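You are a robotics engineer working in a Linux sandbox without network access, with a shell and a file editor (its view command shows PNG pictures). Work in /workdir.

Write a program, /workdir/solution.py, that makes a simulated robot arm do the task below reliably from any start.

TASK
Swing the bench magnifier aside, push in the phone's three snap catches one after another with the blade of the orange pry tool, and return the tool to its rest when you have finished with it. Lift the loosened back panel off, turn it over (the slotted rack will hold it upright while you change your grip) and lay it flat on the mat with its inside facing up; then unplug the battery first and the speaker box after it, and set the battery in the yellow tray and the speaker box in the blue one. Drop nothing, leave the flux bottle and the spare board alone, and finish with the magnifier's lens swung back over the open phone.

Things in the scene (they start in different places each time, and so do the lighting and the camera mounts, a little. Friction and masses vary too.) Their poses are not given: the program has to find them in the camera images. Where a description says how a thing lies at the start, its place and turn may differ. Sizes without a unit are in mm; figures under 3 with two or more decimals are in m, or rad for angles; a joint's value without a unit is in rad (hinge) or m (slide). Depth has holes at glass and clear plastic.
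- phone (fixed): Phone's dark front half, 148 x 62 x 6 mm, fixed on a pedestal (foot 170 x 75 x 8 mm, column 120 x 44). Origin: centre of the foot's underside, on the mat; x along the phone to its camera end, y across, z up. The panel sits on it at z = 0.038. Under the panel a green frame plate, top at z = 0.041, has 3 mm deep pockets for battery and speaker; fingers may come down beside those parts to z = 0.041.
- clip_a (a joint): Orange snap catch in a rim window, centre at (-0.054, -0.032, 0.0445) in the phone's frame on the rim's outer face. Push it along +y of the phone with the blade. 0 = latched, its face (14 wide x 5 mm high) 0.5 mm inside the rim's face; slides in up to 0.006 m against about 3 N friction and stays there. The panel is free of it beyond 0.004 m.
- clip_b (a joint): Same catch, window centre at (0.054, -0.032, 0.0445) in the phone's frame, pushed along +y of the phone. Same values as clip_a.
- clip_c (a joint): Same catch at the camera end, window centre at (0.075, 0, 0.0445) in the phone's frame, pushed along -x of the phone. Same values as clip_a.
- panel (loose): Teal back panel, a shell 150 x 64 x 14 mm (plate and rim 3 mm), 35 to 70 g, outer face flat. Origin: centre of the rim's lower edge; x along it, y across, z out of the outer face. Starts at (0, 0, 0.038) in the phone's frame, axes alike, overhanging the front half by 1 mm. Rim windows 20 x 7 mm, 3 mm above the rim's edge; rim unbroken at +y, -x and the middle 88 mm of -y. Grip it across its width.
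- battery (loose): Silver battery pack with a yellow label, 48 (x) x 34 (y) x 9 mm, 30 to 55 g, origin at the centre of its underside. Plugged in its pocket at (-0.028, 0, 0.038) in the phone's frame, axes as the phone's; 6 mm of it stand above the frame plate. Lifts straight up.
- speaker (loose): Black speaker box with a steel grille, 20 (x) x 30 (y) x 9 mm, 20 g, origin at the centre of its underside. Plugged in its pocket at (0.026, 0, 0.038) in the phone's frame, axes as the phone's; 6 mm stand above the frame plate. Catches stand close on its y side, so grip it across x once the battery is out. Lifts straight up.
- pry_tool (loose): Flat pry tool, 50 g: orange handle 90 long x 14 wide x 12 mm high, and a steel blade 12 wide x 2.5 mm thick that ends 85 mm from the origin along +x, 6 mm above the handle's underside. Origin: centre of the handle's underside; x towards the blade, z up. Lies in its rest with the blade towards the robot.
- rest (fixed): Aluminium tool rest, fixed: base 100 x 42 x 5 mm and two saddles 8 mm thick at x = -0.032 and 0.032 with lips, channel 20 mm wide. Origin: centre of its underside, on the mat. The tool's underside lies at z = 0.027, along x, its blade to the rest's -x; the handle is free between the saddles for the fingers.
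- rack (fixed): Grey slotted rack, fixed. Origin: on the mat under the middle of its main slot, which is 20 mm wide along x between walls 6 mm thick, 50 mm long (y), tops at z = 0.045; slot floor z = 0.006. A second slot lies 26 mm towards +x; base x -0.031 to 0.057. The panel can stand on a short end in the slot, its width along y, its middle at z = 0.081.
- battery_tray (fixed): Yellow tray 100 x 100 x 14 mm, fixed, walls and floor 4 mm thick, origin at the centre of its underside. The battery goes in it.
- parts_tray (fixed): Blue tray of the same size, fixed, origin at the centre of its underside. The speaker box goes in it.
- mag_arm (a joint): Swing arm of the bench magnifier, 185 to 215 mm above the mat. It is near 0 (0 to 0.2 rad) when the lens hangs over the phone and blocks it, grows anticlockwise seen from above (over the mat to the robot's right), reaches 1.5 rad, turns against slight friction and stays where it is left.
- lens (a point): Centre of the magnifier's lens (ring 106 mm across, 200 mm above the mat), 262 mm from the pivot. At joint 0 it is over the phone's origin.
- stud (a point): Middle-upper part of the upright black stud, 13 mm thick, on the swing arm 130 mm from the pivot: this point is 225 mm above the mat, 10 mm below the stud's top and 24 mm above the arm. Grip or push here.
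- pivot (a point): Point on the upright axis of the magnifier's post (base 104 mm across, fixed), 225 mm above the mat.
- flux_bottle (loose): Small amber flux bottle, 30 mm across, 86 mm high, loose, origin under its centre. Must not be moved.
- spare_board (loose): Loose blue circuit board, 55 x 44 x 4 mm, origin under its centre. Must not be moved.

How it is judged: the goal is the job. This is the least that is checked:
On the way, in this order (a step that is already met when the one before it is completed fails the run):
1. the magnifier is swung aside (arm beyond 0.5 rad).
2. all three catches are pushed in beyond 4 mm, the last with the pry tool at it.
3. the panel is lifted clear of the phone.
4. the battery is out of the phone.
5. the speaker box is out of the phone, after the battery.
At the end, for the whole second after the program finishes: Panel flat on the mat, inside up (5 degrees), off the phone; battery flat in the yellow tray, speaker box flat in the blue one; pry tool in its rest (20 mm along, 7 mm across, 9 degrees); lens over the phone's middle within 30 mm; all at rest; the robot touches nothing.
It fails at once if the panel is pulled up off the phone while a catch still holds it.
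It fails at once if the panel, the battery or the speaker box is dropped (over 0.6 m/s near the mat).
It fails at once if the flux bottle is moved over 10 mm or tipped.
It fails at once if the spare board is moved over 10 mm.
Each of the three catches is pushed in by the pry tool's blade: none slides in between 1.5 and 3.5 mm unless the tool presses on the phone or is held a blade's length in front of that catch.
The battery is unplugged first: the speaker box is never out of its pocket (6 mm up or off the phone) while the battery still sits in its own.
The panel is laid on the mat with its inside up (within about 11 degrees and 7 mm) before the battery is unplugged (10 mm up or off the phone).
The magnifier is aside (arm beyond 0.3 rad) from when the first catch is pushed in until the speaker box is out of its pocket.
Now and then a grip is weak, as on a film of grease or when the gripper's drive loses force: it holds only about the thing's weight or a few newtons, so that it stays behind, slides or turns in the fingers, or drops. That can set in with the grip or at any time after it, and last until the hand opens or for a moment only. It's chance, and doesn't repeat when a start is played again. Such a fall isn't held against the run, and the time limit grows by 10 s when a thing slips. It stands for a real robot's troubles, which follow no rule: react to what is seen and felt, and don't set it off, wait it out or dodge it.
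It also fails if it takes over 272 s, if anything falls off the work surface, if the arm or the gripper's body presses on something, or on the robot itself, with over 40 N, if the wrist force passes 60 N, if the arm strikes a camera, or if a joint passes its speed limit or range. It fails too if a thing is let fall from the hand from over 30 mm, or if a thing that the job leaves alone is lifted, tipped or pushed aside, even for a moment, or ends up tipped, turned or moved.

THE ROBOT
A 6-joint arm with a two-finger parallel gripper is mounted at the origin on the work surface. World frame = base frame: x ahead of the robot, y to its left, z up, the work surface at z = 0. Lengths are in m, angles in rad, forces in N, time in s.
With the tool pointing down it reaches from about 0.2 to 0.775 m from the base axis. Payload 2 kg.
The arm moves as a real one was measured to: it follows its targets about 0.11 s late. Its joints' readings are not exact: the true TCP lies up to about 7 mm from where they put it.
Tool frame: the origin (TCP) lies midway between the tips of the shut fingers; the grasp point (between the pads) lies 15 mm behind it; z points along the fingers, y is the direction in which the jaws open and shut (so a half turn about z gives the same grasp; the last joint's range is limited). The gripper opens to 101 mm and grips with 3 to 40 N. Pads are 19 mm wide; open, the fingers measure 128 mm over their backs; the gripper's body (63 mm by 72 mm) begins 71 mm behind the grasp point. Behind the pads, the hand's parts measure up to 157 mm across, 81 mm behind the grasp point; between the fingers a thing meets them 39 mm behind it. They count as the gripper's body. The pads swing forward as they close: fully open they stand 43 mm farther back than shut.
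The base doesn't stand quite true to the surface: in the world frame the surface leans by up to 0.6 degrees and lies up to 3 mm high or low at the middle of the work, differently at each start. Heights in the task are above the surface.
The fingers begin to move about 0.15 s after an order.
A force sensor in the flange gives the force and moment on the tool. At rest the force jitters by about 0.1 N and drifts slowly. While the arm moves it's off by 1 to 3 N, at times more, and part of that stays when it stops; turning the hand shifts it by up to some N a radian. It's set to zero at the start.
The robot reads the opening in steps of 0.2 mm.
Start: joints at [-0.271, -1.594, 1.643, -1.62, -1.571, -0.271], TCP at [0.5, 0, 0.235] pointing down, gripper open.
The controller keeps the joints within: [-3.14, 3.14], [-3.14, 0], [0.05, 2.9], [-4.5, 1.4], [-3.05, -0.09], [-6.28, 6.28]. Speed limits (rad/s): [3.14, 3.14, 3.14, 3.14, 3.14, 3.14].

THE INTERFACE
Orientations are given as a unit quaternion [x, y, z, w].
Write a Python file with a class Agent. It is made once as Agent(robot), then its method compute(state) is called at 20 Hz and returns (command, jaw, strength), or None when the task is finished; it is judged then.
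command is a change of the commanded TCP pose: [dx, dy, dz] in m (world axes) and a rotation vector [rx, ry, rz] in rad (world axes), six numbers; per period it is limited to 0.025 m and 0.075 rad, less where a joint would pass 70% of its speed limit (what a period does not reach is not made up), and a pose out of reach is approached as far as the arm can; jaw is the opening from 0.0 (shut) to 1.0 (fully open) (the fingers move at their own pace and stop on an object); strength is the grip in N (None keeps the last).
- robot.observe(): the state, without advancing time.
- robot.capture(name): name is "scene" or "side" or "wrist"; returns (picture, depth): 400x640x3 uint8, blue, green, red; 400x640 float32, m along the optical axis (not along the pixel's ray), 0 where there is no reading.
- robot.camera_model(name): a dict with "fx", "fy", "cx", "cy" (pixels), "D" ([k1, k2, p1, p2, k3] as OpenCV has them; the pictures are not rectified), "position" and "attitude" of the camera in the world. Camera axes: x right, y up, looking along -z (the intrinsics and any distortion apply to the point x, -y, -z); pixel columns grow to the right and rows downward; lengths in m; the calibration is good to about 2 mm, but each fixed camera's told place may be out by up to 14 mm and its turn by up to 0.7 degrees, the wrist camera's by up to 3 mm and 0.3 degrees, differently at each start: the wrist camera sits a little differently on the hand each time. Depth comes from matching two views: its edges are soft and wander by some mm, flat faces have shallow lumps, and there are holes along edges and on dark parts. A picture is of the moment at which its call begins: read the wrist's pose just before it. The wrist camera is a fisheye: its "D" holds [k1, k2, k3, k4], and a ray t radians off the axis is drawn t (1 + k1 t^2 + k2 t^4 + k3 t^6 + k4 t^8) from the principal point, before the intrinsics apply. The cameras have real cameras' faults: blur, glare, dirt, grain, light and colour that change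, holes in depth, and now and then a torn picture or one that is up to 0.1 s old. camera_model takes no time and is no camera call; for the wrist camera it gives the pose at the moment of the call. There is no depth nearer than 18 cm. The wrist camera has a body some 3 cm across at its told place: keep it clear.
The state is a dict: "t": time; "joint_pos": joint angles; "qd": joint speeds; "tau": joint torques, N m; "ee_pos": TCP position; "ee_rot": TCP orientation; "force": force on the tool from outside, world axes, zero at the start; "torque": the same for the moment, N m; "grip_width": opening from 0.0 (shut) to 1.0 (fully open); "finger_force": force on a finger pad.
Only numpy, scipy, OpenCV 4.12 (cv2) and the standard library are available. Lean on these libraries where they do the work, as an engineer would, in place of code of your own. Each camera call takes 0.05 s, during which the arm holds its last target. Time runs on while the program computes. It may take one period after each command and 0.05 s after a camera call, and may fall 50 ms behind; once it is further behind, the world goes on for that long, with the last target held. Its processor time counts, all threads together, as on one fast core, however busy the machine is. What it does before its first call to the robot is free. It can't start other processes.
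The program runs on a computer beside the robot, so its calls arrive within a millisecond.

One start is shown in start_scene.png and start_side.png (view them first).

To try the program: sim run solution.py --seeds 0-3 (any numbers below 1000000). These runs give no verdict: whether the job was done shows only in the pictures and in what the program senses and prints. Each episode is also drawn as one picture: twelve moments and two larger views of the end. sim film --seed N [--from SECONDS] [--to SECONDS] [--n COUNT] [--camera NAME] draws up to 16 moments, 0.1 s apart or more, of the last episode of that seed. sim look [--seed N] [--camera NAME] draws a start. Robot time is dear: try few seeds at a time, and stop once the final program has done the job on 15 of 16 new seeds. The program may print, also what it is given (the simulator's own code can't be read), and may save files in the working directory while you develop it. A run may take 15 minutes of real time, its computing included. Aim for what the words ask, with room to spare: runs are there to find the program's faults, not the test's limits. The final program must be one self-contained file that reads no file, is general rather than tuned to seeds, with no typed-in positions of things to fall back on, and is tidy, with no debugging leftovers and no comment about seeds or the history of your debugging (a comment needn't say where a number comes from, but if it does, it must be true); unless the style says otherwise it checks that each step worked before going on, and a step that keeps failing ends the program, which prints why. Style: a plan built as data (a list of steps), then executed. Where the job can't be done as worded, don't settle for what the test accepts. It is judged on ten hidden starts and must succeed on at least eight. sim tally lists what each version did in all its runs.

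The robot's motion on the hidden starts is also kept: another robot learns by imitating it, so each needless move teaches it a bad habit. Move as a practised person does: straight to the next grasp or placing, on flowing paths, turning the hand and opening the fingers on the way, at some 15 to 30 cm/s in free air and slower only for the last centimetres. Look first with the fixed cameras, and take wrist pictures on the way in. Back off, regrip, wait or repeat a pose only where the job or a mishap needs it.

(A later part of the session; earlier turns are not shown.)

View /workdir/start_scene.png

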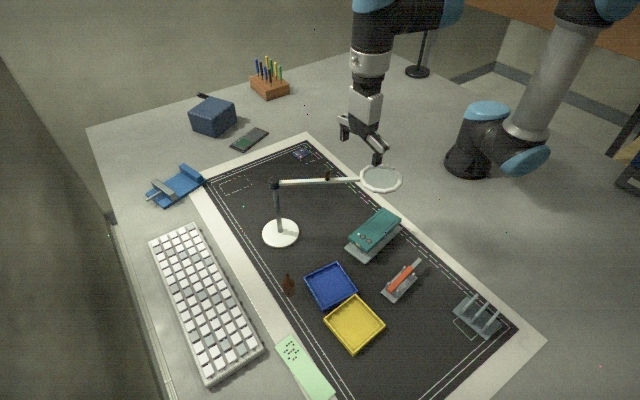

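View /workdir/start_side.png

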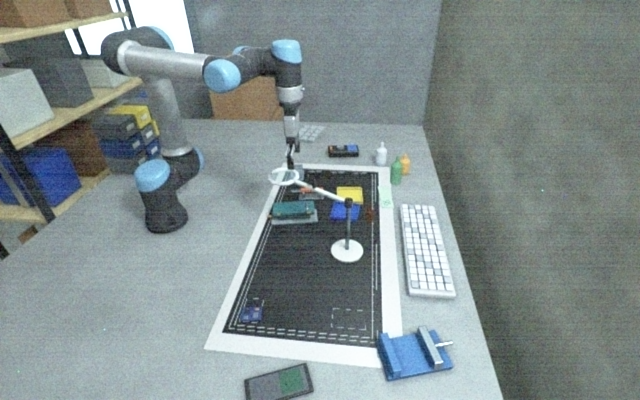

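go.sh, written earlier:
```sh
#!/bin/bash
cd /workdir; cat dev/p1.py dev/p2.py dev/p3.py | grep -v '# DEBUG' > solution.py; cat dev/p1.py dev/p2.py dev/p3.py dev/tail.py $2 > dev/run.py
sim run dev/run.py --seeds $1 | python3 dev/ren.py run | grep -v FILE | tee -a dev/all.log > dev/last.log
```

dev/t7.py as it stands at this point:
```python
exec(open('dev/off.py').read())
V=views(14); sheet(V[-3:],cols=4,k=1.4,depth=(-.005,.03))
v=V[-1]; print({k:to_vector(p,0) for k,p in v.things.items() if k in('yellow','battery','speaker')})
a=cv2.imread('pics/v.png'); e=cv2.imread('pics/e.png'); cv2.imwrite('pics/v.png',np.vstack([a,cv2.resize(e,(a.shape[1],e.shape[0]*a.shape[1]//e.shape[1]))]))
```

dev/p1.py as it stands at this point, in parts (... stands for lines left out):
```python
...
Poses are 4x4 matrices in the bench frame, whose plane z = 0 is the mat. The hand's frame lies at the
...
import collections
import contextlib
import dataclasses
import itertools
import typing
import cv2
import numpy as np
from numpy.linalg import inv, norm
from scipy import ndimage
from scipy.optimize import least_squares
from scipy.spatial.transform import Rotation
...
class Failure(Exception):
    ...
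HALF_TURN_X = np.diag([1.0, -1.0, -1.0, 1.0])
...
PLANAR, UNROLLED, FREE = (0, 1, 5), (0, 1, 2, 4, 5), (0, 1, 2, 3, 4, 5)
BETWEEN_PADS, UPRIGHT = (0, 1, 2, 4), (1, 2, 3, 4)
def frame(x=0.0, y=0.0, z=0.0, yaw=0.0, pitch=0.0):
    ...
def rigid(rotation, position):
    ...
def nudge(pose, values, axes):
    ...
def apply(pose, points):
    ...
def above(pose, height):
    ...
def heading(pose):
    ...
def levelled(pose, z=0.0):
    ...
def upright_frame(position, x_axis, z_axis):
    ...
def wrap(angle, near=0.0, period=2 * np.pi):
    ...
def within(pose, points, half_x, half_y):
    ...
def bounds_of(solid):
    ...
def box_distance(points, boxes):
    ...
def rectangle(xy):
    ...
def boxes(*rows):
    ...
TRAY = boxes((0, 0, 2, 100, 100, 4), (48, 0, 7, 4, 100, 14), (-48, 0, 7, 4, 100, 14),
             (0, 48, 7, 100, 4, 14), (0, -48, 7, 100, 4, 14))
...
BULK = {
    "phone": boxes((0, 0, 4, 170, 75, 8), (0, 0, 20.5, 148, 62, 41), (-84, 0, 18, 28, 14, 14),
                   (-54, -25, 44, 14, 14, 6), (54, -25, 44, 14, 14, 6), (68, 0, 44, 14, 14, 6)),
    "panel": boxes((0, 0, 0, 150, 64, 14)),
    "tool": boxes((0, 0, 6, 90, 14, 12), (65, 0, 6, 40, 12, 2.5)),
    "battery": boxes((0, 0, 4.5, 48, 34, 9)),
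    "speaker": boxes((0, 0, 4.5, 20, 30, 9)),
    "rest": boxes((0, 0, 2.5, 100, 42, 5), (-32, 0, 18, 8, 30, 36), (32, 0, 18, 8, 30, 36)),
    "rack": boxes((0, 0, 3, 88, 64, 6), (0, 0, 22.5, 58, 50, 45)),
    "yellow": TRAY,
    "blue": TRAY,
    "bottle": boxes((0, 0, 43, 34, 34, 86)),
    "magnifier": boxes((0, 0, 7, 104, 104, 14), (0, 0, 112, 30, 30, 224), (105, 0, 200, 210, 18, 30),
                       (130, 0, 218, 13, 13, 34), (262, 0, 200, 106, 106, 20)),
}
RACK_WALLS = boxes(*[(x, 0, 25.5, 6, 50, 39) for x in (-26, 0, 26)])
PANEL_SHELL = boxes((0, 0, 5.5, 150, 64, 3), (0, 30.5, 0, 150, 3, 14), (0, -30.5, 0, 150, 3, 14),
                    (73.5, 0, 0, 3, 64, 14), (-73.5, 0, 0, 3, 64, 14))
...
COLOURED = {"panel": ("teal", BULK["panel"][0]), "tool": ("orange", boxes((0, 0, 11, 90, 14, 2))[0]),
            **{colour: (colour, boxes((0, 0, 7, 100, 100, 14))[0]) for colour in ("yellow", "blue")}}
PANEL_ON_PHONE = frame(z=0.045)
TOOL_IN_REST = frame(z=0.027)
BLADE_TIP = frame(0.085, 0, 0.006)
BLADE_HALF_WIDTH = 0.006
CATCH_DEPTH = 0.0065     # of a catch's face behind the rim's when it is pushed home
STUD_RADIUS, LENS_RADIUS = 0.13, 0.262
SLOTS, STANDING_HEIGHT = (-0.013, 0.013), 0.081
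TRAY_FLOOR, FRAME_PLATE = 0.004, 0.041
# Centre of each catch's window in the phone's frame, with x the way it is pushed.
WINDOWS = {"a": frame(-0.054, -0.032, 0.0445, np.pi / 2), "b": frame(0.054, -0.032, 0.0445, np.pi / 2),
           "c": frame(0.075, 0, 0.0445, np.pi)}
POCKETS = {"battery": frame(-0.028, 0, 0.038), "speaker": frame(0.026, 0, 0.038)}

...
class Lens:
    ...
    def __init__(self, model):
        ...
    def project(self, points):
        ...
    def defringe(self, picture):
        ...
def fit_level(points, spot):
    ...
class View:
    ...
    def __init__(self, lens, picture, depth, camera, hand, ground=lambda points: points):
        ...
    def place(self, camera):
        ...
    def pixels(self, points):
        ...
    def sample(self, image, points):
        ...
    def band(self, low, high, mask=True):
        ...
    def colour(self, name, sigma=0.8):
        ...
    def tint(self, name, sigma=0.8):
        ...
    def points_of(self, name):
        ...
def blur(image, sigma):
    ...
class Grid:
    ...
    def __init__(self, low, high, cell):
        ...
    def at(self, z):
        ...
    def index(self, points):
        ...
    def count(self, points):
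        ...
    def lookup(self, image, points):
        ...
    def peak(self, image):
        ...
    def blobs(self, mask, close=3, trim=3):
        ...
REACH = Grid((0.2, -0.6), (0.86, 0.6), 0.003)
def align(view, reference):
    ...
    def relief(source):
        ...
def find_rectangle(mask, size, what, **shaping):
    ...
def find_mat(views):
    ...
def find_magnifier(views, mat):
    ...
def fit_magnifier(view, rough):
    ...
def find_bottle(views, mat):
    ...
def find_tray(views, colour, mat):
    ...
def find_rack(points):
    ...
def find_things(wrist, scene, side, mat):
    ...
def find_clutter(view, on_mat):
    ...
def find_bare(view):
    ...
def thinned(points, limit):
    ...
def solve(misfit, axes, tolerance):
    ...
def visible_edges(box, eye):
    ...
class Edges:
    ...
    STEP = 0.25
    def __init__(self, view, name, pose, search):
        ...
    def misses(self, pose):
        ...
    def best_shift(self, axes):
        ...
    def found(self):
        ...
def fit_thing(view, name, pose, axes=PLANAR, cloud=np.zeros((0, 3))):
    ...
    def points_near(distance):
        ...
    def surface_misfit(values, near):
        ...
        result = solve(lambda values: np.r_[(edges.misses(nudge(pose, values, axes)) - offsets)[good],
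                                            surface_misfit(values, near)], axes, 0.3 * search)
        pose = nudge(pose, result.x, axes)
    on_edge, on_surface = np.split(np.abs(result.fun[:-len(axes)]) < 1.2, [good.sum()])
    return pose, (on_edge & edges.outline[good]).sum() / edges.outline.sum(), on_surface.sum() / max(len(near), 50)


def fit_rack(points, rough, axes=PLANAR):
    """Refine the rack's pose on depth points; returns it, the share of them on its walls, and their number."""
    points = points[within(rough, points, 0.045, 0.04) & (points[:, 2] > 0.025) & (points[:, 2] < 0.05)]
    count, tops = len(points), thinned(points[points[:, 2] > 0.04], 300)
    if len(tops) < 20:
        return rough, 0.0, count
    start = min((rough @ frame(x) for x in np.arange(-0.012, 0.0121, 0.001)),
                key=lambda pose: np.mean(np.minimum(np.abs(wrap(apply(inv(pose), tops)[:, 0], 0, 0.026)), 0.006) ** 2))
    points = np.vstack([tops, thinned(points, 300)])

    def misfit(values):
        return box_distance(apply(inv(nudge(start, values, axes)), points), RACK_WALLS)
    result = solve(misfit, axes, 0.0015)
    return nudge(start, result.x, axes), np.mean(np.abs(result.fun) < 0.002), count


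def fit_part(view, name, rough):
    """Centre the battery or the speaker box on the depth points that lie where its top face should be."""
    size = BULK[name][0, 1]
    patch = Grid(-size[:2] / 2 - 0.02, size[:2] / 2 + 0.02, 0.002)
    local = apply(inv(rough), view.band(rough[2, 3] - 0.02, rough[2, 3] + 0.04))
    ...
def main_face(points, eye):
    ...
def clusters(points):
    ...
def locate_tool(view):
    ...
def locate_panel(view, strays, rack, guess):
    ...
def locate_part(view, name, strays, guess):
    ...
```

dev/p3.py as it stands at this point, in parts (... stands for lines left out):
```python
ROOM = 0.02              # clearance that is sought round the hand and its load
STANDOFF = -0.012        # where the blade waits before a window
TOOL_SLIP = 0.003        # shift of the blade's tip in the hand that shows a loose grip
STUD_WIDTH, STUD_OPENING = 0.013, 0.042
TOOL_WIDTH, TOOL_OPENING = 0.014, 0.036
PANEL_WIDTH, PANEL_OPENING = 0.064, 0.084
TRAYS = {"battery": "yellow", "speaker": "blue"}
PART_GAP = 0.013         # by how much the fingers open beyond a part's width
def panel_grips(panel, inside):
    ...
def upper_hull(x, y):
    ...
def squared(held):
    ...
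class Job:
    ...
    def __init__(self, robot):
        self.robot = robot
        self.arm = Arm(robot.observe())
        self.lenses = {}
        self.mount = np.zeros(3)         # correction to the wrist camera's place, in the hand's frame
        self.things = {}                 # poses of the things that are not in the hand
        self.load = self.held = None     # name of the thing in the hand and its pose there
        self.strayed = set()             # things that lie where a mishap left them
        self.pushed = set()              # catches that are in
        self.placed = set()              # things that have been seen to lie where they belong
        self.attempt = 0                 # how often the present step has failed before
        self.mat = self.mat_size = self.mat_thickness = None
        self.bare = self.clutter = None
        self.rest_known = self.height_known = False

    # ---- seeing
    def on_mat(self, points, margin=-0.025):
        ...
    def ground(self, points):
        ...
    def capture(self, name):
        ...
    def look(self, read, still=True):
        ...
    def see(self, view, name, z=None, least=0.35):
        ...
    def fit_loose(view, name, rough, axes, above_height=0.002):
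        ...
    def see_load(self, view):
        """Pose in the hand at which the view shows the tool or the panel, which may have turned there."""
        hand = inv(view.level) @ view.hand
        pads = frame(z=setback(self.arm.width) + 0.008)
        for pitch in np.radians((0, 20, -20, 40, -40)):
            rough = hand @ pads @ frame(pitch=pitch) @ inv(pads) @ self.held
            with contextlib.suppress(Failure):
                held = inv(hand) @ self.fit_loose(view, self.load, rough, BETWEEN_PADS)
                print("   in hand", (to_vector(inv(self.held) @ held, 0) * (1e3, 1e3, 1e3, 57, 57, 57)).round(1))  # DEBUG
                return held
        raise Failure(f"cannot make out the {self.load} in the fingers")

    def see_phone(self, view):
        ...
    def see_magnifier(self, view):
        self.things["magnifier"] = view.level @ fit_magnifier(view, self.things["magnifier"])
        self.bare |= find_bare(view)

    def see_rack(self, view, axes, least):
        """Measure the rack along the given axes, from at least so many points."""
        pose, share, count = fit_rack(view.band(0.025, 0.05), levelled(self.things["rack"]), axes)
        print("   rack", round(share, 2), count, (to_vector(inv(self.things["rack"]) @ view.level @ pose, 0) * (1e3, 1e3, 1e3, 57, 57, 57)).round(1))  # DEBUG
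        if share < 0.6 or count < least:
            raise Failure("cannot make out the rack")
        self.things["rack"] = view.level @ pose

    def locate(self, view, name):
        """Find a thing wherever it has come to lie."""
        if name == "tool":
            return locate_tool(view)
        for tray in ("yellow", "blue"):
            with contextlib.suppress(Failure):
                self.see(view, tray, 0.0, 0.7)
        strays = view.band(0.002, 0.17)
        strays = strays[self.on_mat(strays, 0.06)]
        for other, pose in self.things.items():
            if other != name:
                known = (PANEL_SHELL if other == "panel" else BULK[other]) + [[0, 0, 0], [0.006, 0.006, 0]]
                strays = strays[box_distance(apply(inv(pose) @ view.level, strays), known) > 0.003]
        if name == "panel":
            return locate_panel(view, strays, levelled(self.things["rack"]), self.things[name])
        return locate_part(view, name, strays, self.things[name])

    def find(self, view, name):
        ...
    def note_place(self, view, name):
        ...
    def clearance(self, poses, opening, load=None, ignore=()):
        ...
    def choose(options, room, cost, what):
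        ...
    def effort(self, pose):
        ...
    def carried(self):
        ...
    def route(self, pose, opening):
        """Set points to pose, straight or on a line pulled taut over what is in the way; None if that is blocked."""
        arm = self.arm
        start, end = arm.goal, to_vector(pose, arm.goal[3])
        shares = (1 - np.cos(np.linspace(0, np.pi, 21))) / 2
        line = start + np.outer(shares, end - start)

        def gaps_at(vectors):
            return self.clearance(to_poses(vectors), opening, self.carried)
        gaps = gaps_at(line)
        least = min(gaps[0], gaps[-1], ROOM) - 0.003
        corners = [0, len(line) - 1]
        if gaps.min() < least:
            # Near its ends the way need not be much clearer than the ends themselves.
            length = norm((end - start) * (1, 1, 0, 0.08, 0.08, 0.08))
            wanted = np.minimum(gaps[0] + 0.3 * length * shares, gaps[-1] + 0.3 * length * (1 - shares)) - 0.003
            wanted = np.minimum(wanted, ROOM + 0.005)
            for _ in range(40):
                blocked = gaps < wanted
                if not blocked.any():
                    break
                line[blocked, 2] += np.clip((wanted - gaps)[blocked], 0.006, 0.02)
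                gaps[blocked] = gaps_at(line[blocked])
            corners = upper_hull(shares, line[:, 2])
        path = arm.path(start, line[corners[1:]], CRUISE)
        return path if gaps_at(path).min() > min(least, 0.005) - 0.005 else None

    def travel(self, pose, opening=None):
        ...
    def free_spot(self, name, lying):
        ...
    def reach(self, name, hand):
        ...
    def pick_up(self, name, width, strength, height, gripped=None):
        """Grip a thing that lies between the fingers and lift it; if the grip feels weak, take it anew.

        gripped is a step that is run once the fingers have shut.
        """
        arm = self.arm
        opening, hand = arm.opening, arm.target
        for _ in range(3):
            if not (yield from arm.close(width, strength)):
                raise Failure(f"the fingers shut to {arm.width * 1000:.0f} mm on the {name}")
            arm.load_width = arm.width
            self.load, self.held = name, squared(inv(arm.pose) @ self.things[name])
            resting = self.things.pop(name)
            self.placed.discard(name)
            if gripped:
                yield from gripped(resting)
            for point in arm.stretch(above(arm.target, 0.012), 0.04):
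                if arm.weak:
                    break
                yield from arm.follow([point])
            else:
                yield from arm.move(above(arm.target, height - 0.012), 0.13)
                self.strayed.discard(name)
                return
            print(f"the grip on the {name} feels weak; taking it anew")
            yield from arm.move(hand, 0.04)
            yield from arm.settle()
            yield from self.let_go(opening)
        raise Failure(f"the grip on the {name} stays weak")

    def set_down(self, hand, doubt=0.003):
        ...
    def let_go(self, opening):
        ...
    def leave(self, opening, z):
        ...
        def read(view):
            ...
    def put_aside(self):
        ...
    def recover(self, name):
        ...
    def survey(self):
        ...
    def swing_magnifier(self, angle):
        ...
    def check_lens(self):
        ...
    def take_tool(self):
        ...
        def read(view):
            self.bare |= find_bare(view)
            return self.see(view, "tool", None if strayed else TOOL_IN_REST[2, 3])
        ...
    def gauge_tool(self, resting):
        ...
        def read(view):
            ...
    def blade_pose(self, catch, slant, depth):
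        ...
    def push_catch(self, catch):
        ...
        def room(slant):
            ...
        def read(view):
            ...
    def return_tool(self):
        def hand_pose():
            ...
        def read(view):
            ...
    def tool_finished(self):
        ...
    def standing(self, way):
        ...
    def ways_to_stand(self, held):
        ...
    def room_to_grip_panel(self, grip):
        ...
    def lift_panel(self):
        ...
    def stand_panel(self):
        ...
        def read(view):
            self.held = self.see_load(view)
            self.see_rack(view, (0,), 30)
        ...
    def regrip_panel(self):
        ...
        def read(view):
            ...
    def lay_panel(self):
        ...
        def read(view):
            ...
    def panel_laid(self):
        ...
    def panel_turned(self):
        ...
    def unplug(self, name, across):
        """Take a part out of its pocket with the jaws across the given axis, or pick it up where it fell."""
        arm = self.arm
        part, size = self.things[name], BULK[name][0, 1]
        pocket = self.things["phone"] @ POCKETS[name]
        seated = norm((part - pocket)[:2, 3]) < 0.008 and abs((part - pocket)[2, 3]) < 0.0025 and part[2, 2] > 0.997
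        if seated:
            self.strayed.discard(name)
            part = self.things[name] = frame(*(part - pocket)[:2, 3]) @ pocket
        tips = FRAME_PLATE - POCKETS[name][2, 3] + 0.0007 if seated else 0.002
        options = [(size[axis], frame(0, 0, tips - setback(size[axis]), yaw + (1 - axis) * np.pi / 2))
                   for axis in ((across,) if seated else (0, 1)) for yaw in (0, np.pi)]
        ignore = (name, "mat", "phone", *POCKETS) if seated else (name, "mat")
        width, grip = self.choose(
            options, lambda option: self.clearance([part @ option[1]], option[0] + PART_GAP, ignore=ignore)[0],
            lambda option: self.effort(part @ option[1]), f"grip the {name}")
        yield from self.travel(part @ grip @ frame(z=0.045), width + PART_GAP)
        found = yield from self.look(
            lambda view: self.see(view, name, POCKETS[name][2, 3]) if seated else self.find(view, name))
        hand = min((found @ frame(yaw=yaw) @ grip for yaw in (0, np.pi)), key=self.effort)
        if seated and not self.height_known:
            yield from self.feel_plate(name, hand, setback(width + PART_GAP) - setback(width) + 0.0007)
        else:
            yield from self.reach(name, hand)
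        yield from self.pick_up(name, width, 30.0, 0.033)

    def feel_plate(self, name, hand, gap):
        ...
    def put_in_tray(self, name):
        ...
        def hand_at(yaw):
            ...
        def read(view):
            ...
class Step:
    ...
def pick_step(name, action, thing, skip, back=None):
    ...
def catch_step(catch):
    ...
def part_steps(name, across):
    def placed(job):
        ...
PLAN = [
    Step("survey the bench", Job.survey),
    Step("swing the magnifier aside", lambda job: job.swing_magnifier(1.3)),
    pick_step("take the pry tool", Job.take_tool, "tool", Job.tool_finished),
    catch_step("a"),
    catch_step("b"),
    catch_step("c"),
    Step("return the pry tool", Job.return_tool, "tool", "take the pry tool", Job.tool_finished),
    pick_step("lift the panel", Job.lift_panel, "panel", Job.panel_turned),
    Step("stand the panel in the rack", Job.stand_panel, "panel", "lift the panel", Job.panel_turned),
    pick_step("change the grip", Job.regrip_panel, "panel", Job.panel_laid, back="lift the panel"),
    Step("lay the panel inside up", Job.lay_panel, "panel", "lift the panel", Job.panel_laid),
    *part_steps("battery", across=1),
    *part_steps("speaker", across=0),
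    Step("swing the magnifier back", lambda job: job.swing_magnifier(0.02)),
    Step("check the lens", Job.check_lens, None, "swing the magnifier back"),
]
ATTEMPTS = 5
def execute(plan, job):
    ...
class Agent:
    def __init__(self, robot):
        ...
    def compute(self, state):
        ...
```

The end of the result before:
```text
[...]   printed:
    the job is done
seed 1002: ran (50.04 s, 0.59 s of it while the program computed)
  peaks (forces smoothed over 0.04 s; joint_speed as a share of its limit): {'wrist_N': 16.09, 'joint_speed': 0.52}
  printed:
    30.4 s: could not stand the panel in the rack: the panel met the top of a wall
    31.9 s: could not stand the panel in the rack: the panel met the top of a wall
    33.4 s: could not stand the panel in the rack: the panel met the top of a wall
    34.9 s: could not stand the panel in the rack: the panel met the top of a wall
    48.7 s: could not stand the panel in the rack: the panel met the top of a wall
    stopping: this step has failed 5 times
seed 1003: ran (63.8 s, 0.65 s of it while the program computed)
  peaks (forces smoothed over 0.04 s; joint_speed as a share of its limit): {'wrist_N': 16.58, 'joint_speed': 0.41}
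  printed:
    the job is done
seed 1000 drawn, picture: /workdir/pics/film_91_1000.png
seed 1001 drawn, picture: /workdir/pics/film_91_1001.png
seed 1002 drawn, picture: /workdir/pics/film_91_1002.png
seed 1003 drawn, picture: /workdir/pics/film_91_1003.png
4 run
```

```bash
cd /workdir; bash dev/go.sh 1000,1002; sed -n '/return the pry tool/,/change the grip/p' dev/last.log | head -120
```

View /workdir/pics/film_91_1002.png

```text
    21.3 s: return the pry tool
       travel 0.112 [ 0.54  0.18  0.06  3.34 -0.01  0.  ]
       loose tool 0.97 0.99
       in hand [ 0.1 -0.   0.   0.  -0.4 -0. ]
       rack 0.0 355 [-0.   0.  -0.2  0.   0.2  0.6]
       down -0.0
       see tool 0.98
       moved tool [-0.1  0.1  0.  -0.2  0.   0. ]
       place tool True [ 0.542  0.181  0.027 -2.942  0.     0.   ]
    25.0 s: lift the panel
       choose grip the panel 4 0.055
       travel 0.068 [ 0.48 -0.1   0.07  2.98  0.64  0.  ]
       see panel 0.63
       moved panel [-0.2 -0.6  0.   0.1  0.   0. ]
    28.3 s: stand the panel in the rack
       choose stand the panel in the rack 1 0.055
       travel 0.127 [ 0.43  0.26  0.13  1.61 -0.92 -0.  ]
       loose panel 0.7 0.98
       in hand [ 2.8  0.2 -0.1  0.  -0.6 -0. ]
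       rack 0.78 214 [ 1.6 -0.   0.9 -0.  -0.3  0.8]
       down -2.1
    33.6 s: change the grip
    20.6 s: return the pry tool
       travel 0.077 [0.46 0.17 0.06 2.93 0.01 0.  ]
       loose tool 1.0 1.0
       in hand [ 0.1  0.   0.7  0.  -0.3 -0. ]
       rack 0.95 1250 [-2.1 -1.1 -0.9 -6.8  0.3 -0.5]
       down -0.1
       see tool 0.81
       moved tool [-0.2  0.7  0.  -1.2  0.   0. ]
       place tool True [0.455 0.164 0.027 2.919 0.    0.   ]
    24.3 s: lift the panel
       choose grip the panel 3 0.055
       travel 0.068 [ 0.47 -0.09  0.07  3.07  0.53 -0.  ]
       see panel 0.85
       moved panel [ 0.2 -1.4  0.   0.1  0.   0. ]
    27.4 s: stand the panel in the rack
       choose stand the panel in the rack 0 0.055
       travel 0.128 [ 0.47  0.32  0.13  4.65 -1.05  0.02]
       loose panel 0.88 0.98
       in hand [ 0.1 -0.5  0.4  0.  -0.1  0. ]
       rack 0.82 221 [ 0.4  0.  -0.3 -0.  -0.  -0.6]
       down 0.6
    32.6 s: change the grip
```

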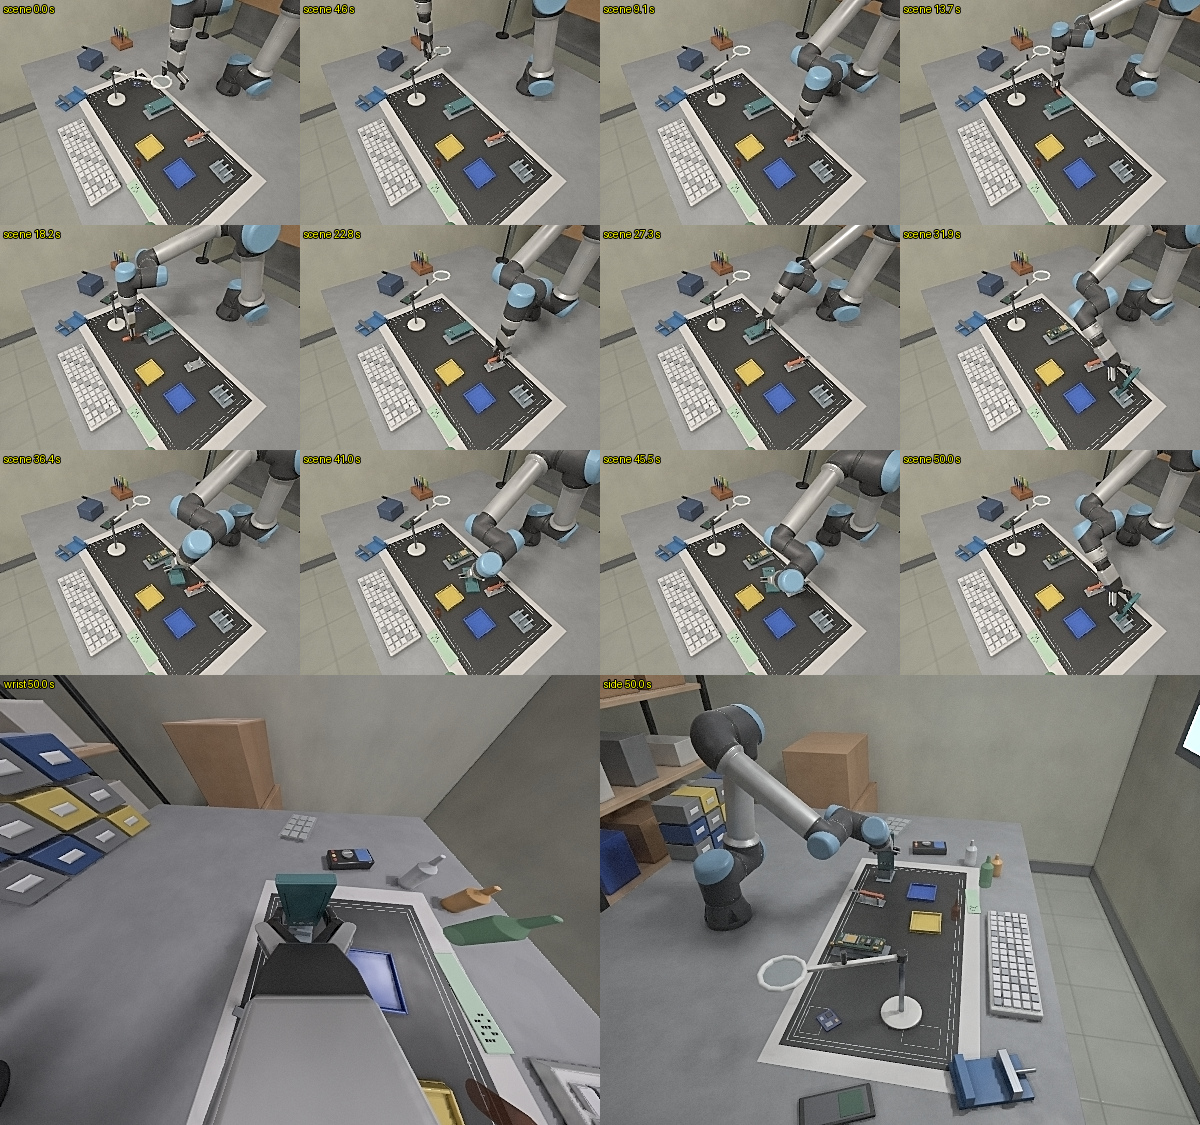

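```bash
cd /workdir; export OMP_NUM_THREADS=1 OPENBLAS_NUM_THREADS=1
cat > dev/t9.py <<'E'
exec(open('dev/off.py').read())
LL={}
for s in [1,2,3,4,5,6,7,8,9,10,11,12,13,14,27,1000,1002]:
    V=views(s); R=[r for r in stream(f'data/run_{s}.pkl') if r[0]=='view'][:3]
    r0=levelled(V[0].things['rack']); o=[]
    S=[View(Lens(r[3]),*r[4:8]) for r in R]; align(S[0],S[2]); align(S[1],S[2])
    def f(v,tag):
        P=v.band(.025,.05); p,q,n=fit_rack(P,r0); d=to_vector(inv(r0)@p,0); t=(within(r0,P,.045,.04)&(P[:,2]>.04)).sum()
        if q>0: o.append('%s %+.1f(%.0f,%.0f) %.2f/%d/%d'%(tag,d[3]*57.3,d[0]*1e3,d[1]*1e3,q,n,t))
    for v,tag in zip(S,('sc','si','w')): f(v,tag)
    for v in V:
        f(v,'%.0f'%v.t)
        if v.load=='panel': break
    print(s,' | '.join(o))
E
python3 dev/t9.py
```

```text
1 sc +1.0(-2,5) 0.76/201/38 | si +7.9(1,2) 0.42/127/53 | w +0.5(-0,-1) 0.88/397/129 | 2 -2.2(2,-6) 0.64/208/66 | 26 -1.0(-2,-6) 0.68/399/168 | 30 +1.4(-6,-0) 0.92/251/139
2 sc +4.2(-3,-1) 0.68/373/91 | si -9.2(3,12) 0.54/161/31 | w -0.9(1,-1) 0.91/260/137 | 2 -2.2(4,-2) 0.79/252/74 | 8 -1.9(0,-2) 0.96/832/342 | 10 -2.1(0,-2) 0.93/1167/448 | 26 -1.7(-0,-2) 0.94/894/353 | 27 -1.9(0,-2) 0.92/1093/414 | 29 -1.7(3,-6) 0.88/822/308 | 33 -0.7(2,-3) 0.89/261/89
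3 sc +2.7(-0,2) 0.70/294/87 | si +6.8(2,-4) 0.49/135/66 | w -0.4(0,-0) 0.98/339/180 | 2 -0.1(-0,-1) 0.77/250/82 | 8 -1.2(-4,4) 0.91/601/204 | 9 -1.4(-4,5) 0.87/547/181 | 23 -0.9(-3,4) 0.87/522/162 | 25 -1.4(-3,4) 0.86/525/185 | 31 +1.2(-1,0) 0.90/299/200
4 sc +2.1(-4,3) 0.74/233/68 | si +0.2(-1,5) 0.45/108/32 | w -1.0(0,-0) 0.89/326/136 | 8 -0.8(-3,4) 0.93/1134/431 | 9 -0.6(-3,4) 0.89/1333/458 | 23 -1.2(-3,4) 0.92/1265/465 | 24 -0.4(-3,4) 0.90/1321/433 | 30 -0.6(1,2) 0.94/201/115
5 sc +0.5(-4,6) 0.78/245/59 | w -2.1(0,-1) 0.88/421/149 | 2 -2.1(-0,-2) 0.73/93/28 | 8 -1.9(1,3) 0.92/1257/489 | 22 -2.0(1,4) 0.94/1357/518 | 24 -0.9(1,4) 0.89/984/189 | 29 -2.0(4,7) 0.88/244/145
6 sc -2.9(-1,2) 0.73/315/81 | w -4.3(2,-1) 0.93/210/112 | 9 -5.6(-0,2) 0.88/935/333 | 24 -5.8(-0,2) 0.85/969/384 | 26 -9.2(-1,-3) 0.78/295/29 | 28 -4.5(1,-3) 0.91/554/181 | 32 +0.2(1,-2) 0.77/194/86
7 sc -0.4(-2,1) 0.88/379/145 | si -4.2(-0,12) 0.41/114/56 | w -1.9(1,-1) 0.85/407/139 | 2 -0.7(1,-2) 0.70/227/77 | 8 -2.8(-2,-1) 0.90/1197/436 | 21 -2.2(-1,0) 0.92/1259/482 | 24 -2.2(-0,-2) 0.76/674/260 | 28 -0.5(-2,-2) 0.80/216/125
8 sc +0.1(-0,-0) 0.68/331/75 | si +8.3(-3,8) 0.46/75/21 | w -1.2(0,-0) 0.95/276/151 | 2 -4.0(3,-2) 0.80/229/74 | 8 -3.1(-4,1) 0.97/931/502 | 9 -3.3(-4,-0) 0.94/699/177 | 22 -3.2(-2,1) 0.98/995/545 | 23 -3.2(-2,1) 0.96/675/153 | 25 -2.5(1,-2) 0.88/984/360 | 30 -2.5(-2,0) 0.82/218/118
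9 sc +1.7(1,7) 0.77/234/63 | si +2.0(8,12) 0.42/94/48 | w +1.7(0,-0) 0.77/368/127 | 2 +0.6(-1,0) 0.50/164/34 | 8 +1.5(3,4) 0.97/1315/552 | 23 +0.8(2,4) 0.94/1364/504 | 26 +7.6(2,-2) 0.60/244/116 | 30 +3.0(2,5) 0.86/241/143
10 sc +0.3(-0,4) 0.82/299/107 | si -5.8(-4,7) 0.42/107/41 | w +0.9(0,-1) 0.81/415/146 | 2 +2.0(-0,-13) 0.64/144/50 | 8 -2.3(-6,-3) 0.82/786/295 | 22 -2.0(-3,-3) 0.76/707/225 | 28 -0.5(-3,3) 0.91/239/143
11 sc -1.8(-1,-1) 0.63/320/93 | si +4.0(-5,3) 0.43/125/28 | w +1.4(1,-0) 0.92/228/121 | 8 +2.2(2,-4) 0.98/888/440 | 9 +1.5(1,-4) 0.91/521/91 | 22 +1.7(1,-4) 0.98/1000/501 | 24 +2.2(1,-3) 0.97/1019/514 | 25 +2.1(1,-3) 0.95/1017/515 | 26 +2.1(1,-3) 0.97/1039/530 | 33 +0.7(2,-3) 0.90/846/336 | 34 +1.5(0,-3) 0.90/1066/403 | 38 +1.9(1,-3) 0.99/954/480 | 39 +1.0(1,-4) 0.95/893/310 | 41 +2.4(4,-9) 0.93/990/342 | 45 +1.8(2,-2) 0.90/222/125
12 sc -1.8(-1,-1) 0.74/334/98 | w +1.0(0,-1) 0.94/382/170 | 2 -2.2(0,-0) 0.73/259/79 | 8 -0.2(-5,6) 0.96/1200/518 | 23 -0.4(-4,5) 0.97/1330/567 | 27 -0.2(-2,3) 0.90/870/290 | 31 +4.0(-2,0) 0.83/174/98
13 w +0.4(0,-1) 0.92/406/151 | 8 -0.6(3,2) 0.98/1246/588 | 31 -0.4(1,2) 0.97/1347/620 | 39 -2.0(1,2) 0.27/85/59 | 45 -0.9(2,4) 0.87/202/122
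14 sc +0.9(-0,5) 0.76/307/79 | si -2.1(1,10) 0.46/142/45 | w -2.3(0,-0) 0.88/200/112 | 8 -2.5(-3,0) 0.84/906/339 | 9 -4.4(-3,1) 0.83/587/124 | 13 -2.9(1,-4) 0.87/294/60 | 14 -2.3(-1,-3) 0.95/740/488 | 30 -2.5(-3,1) 0.87/926/348 | 31 -3.9(-3,1) 0.84/992/365 | 32 -2.7(-3,1) 0.89/918/336 | 33 -3.5(-3,1) 0.82/611/147 | 40 -2.1(-3,1) 0.86/972/369 | 41 -4.3(-3,2) 0.78/563/125 | 43 -2.5(1,-4) 0.91/1347/492 | 48 -3.2(-1,-1) 0.83/322/184 | 50 +18.4(8,-7) 0.36/56/51 | 54 -1.5(-2,-3) 0.84/231/118
27 sc +2.9(-3,3) 0.74/232/63 | si +0.8(-4,5) 0.49/87/27 | w +0.1(0,-1) 0.93/368/143 | 27 +2.6(3,-8) 0.92/419/119 | 31 +0.4(4,-7) 0.81/214/120
1000 sc -5.9(-1,4) 0.84/310/96 | si +2.4(-1,6) 0.50/129/46 | w -8.9(3,0) 0.93/354/129 | 2 -6.7(1,-1) 0.67/180/49 | 8 -7.8(1,6) 0.98/820/261 | 30 -6.6(2,7) 0.86/214/124
1002 sc -5.8(-2,5) 0.82/278/80 | w -0.6(1,-4) 0.72/382/122 | 2 -7.2(4,-3) 0.63/161/49 | 8 -5.9(-3,-1) 0.92/1136/433 | 22 -6.8(-2,-1) 0.95/1250/469 | 26 +1.5(-0,-8) 0.60/220/101 | 30 -8.0(-2,-2) 0.81/222/129
```

```bash
cd /workdir; export OMP_NUM_THREADS=1 OPENBLAS_NUM_THREADS=1
cat > dev/t10.py <<'E'
exec(open('dev/off.py').read())
old=fit_rack
def new(points, rough, axes=PLANAR):
    points = points[within(rough, points, 0.045, 0.04) & (points[:, 2] > 0.025) & (points[:, 2] < 0.05)]
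    tops = points[points[:, 2] > 0.04]
    count=len(tops)
    if count < 20:
        return rough, 0.0, count
    tops=thinned(tops,300)
    turns = np.radians(np.arange(-12, 12.1, 1.5)) if 5 in axes else [0]
    shifts = np.arange(-0.012, 0.0121, 0.001)
    across = np.array([apply(inv(rough @ frame(yaw=turn)), tops)[:, 0] for turn in turns])
    cost = (np.minimum(np.abs(wrap(across[:, None] - shifts[:, None], 0, 0.026)), 0.006) ** 2).mean(2)
    i, j = np.unravel_index(cost.argmin(), cost.shape)
    start = rough @ frame(yaw=turns[i]) @ frame(shifts[j])
    points = np.vstack([tops, thinned(points, 300)])
    def misfit(values):
        return box_distance(apply(inv(nudge(start, values, axes)), points), RACK_WALLS)
    result = solve(misfit, axes, 0.0015)
    return nudge(start, result.x, axes), np.mean(np.abs(result.fun) < 0.002), count
rng=np.random.default_rng(0)
for s in [1,2,3,4,5,6,7,8,9,10,11,12,14,27,1000,1002]:
    V=views(s); R=[r for r in stream(f'data/run_{s}.pkl') if r[0]=='view'][:3]
    r0=levelled(V[0].things['rack']); o=[]
    S=[View(Lens(r[3]),*r[4:8]) for r in R]; align(S[0],S[2])
    def f(P,tag):
        if old(P,r0)[1]==0: return
        t=tag
        for fn in (old,new):
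            Y=[wrap(heading(fn(P,r0@frame(*rng.normal(0,.003,2),0,rng.uniform(-.1,.1)))[0])-heading(r0))*57.3 for _ in range(8)]
            t+=' %+.1f~%.1f'%(np.median(Y),np.ptp(Y))
        o.append(t)
    f(S[0].band(.03,.05),'sc'); f(S[2].band(.03,.05),'w'); f(np.vstack([S[0].band(.03,.05),S[2].band(.03,.05)]),'both')
    for v in V:
        if 7<v.t<8.6 or (v.load=='tool' and 21<v.t<24) or v.load=='panel': f(v.band(.025,.05),'%.0f'%v.t)
        if v.load=='panel': break
    print(s,' | '.join(o))
E
python3 dev/t10.py
```

```text
1 sc -1.4~10.7 -1.1~3.8 | w +0.4~0.3 +0.4~0.0 | both +0.3~0.6 +0.3~0.3 | 30 +1.5~0.1 +1.5~0.0
2 sc +3.7~1.1 +3.8~0.3 | w -0.8~0.4 -0.9~0.4 | both +0.2~7.0 -0.1~1.4 | 8 -1.9~0.0 -1.9~0.0 | 33 -0.6~0.3 -0.6~0.3
3 sc +2.6~3.6 +2.8~3.4 | w -0.2~1.0 -0.2~0.9 | both +1.0~0.8 +1.2~0.4 | 8 -1.3~0.3 -1.3~0.2 | 23 -0.9~0.2 -0.9~0.2 | 31 +1.0~0.4 +1.2~0.4
4 sc +2.5~0.3 +2.2~0.7 | w -1.3~0.1 -1.2~0.2 | both -0.1~0.2 -0.1~0.2 | 8 -0.6~0.2 -0.7~0.2 | 23 -1.1~0.1 -1.1~0.2 | 30 -0.6~0.0 -0.6~0.0
5 sc -4.1~7.2 +4.5~5.0 | w -2.0~0.1 -2.1~0.1 | both -0.1~0.4 -0.1~0.0 | 8 -1.9~0.3 -1.9~0.3 | 22 -2.1~0.1 -2.1~0.3 | 29 -2.0~0.0 -2.0~0.0
6 sc -2.8~0.1 -2.8~0.0 | w -4.3~0.4 -4.7~0.0 | both -0.7~2.3 -2.7~0.5 | 9 -5.4~8.0 -5.5~0.3 | 32 +0.1~0.3 +0.2~0.4
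7 sc -0.2~0.0 -0.2~0.0 | w -2.3~0.0 -2.3~0.0 | both +0.5~2.6 -1.7~0.7 | 8 -2.7~0.4 -2.8~0.3 | 21 -2.1~0.4 -2.1~0.4 | 28 -0.7~0.4 -0.5~0.3
8 sc -0.5~0.6 -0.5~0.4 | w -1.1~0.8 -1.2~0.2 | both -0.5~1.0 -1.0~0.8 | 8 -3.2~0.1 -3.2~0.1 | 22 -3.2~0.0 -3.2~0.0 | 30 -2.5~0.5 -2.6~0.5
9 sc -4.5~10.7 +5.2~4.3 | w +1.6~0.3 +1.7~0.4 | both +0.3~1.9 +1.3~1.9 | 8 +1.5~0.4 +1.5~0.3 | 23 +0.8~0.0 +0.8~0.0 | 30 +3.1~0.1 +3.1~0.2
10 sc +0.4~0.9 +0.2~0.9 | w +1.0~0.1 +1.0~0.2 | both +0.8~1.1 +0.8~0.6 | 8 -2.3~0.7 -2.3~0.6 | 22 -1.7~7.7 -2.0~0.5 | 28 -0.6~0.1 -0.6~0.1
11 sc -3.3~9.5 +5.9~2.8 | w +0.7~0.3 +0.7~0.1 | both +0.0~2.4 -0.0~1.3 | 8 +2.2~0.1 +2.2~0.1 | 22 +1.7~0.2 +1.7~0.2 | 24 +2.2~0.1 +2.2~0.2 | 45 +1.8~0.4 +1.8~0.3
12 sc -1.2~1.4 -2.0~1.1 | w +1.0~0.0 +1.0~0.1 | both +0.3~0.6 +0.3~0.6 | 8 -0.1~0.2 -0.0~0.2 | 23 -0.4~0.2 -0.4~0.1 | 31 +4.1~0.7 +4.0~0.7
14 sc +1.0~0.1 +0.9~0.2 | w -1.6~0.3 -1.9~1.4 | both +0.3~0.4 +0.2~0.5 | 8 -2.4~0.7 -2.4~0.9 | 54 -1.5~0.4 -1.6~0.1
27 sc +2.9~0.4 +3.1~0.2 | w +0.0~0.1 +0.0~0.3 | both +0.1~0.3 +0.2~0.2 | 31 +0.2~0.5 +0.1~0.5
1000 sc -4.5~0.2 -5.3~0.6 | w -8.8~0.6 -8.8~0.7 | both +0.2~9.1 -8.6~0.0 | 8 -7.9~0.5 -7.9~0.1 | 30 -6.6~0.3 -6.6~0.2
1002 sc -5.9~0.6 -6.2~0.4 | w -8.0~7.7 -8.0~0.2 | both +0.7~0.9 -7.6~0.2 | 8 -5.9~0.1 -5.9~0.1 | 22 -6.6~0.2 -6.7~0.3 | 30 -8.0~0.2 -8.0~0.5
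```

```bash
cd /workdir; python3 - <<'E'
def rep(a,b,n=1):
    global p
    assert p.count(a)==n,(a,p.count(a))
    p=p.replace(a,b)
p=open('dev/p1.py').read()
a=p.index('def fit_rack'); b=p.index('    points = np.vstack([tops, thinned(points, 300)])')
p=p[:a]+'''def fit_rack(points, rough, axes=PLANAR):
    """Refine the rack's pose on depth points; returns it, the share of them on its walls, and the number on top."""
    points = points[within(rough, points, 0.045, 0.04) & (points[:, 2] > 0.025) & (points[:, 2] < 0.05)]
    tops = points[points[:, 2] > 0.04]
    count, tops = len(tops), thinned(tops, 300)
    if count < 20:
        return rough, 0.0, count

    # The fit has false minima, so it starts from the turn and shift that best line the tops up with the walls.
    turns = np.radians(np.linspace(-12, 12, 17)) if 5 in axes else [0.0]
    shifts = np.linspace(-0.012, 0.012, 25)
    across = np.array([apply(inv(rough @ frame(yaw=turn)), tops)[:, 0] for turn in turns])
    cost = (np.minimum(np.abs(wrap(across[:, None] - shifts[:, None], 0, WALL_PITCH)), 0.006) ** 2).mean(2)
    turn, shift = np.unravel_index(cost.argmin(), cost.shape)
    start = rough @ frame(yaw=turns[turn]) @ frame(shifts[shift])
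'''+p[b:]
rep("SLOTS, STANDING_HEIGHT = (-0.013, 0.013), 0.081","SLOTS, WALL_PITCH, STANDING_HEIGHT = (-0.013, 0.013), 0.026, 0.081")
open('dev/p1.py','w').write(p)
p=open('dev/p3.py').read()
rep('''        """Measure the rack along the given axes, from at least so many points."""''','''        """Measure the rack along the given axes, from at least so many points on its top; returns their number."""''')
rep('''        self.things["rack"] = view.level @ pose

''','''        self.things["rack"] = view.level @ pose
        return count

    def glance_at_rack(self, view):
        """Measure the rack in passing, if this view shows more of it than any before."""
        with contextlib.suppress(Failure):
            self.rack_points = self.see_rack(view, PLANAR, self.rack_points)

''')
rep('''        self.rest_known = self.height_known = False
''','''        self.rest_known = self.height_known = False
        self.rack_points = 200           # how much of the rack a view must show to improve on its pose
''')
rep('''            with contextlib.suppress(Failure):
                self.see_rack(view, PLANAR, 300)
''','''            self.glance_at_rack(view)
''')
rep('''            self.bare |= find_bare(view)
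            return self.see(view, "tool",''','''            self.bare |= find_bare(view)
            self.glance_at_rack(view)
            return self.see(view, "tool",''')
rep("self.see_rack(view, (0,), 30)","self.see_rack(view, (0, 5) if self.attempt % 2 else (0,), 20)")
rep('''        arm = self.arm
        part, size = self.things[name]''','''        part, size = self.things[name]''')
open('dev/p3.py','w').write(p)
E
cat > dev/force.py <<'E'

_w=Job.ways_to_stand
def _ways(self,held):
    W=_w(self,held)
    return {k:v for k,v in W.items() if (self.standing(k)@inv(held))[1,2]<0}
Job.ways_to_stand=_ways
E
bash dev/go.sh 1002 dev/force.py; grep -E 'ran|peaks|rack|job' dev/last.log;  sed -n '/lift the panel/,/lay the/p' dev/last.log | head -120
```

```text
seed 1002: ran (53.45 s, 0.6 s of it while the program computed)
  peaks (forces smoothed over 0.04 s; joint_speed as a share of its limit): {'wrist_N': 8.83, 'joint_speed': 0.42}
       rack 0.92 453 [-4.4 -0.9 -1.   1.3  0.2 -0.5]
       rack 0.95 451 [ 0.6 -0.3  0.1 -0.8 -0.  -0. ]
       rack 0.92 453 [ 0.5 -0.7 -0.  -0.5  0.   0. ]
       rack 0.94 464 [ 0.1  0.1  0.1 -0.1 -0.  -0. ]
       rack 0.95 430 [-0.3 -0.2 -0.2  0.3  0.  -0. ]
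       rack 0.94 437 [-0.2 -0.  -0.2  0.8  0.   0. ]
       rack 0.93 420 [-0.2 -0.1 -0.2  0.6  0.  -0. ]
       rack 0.93 399 [-0.1 -0.1 -0.1  0.9  0.   0. ]
       rack 0.93 418 [ 0.  -0.3 -0.1  1.   0.  -0. ]
```

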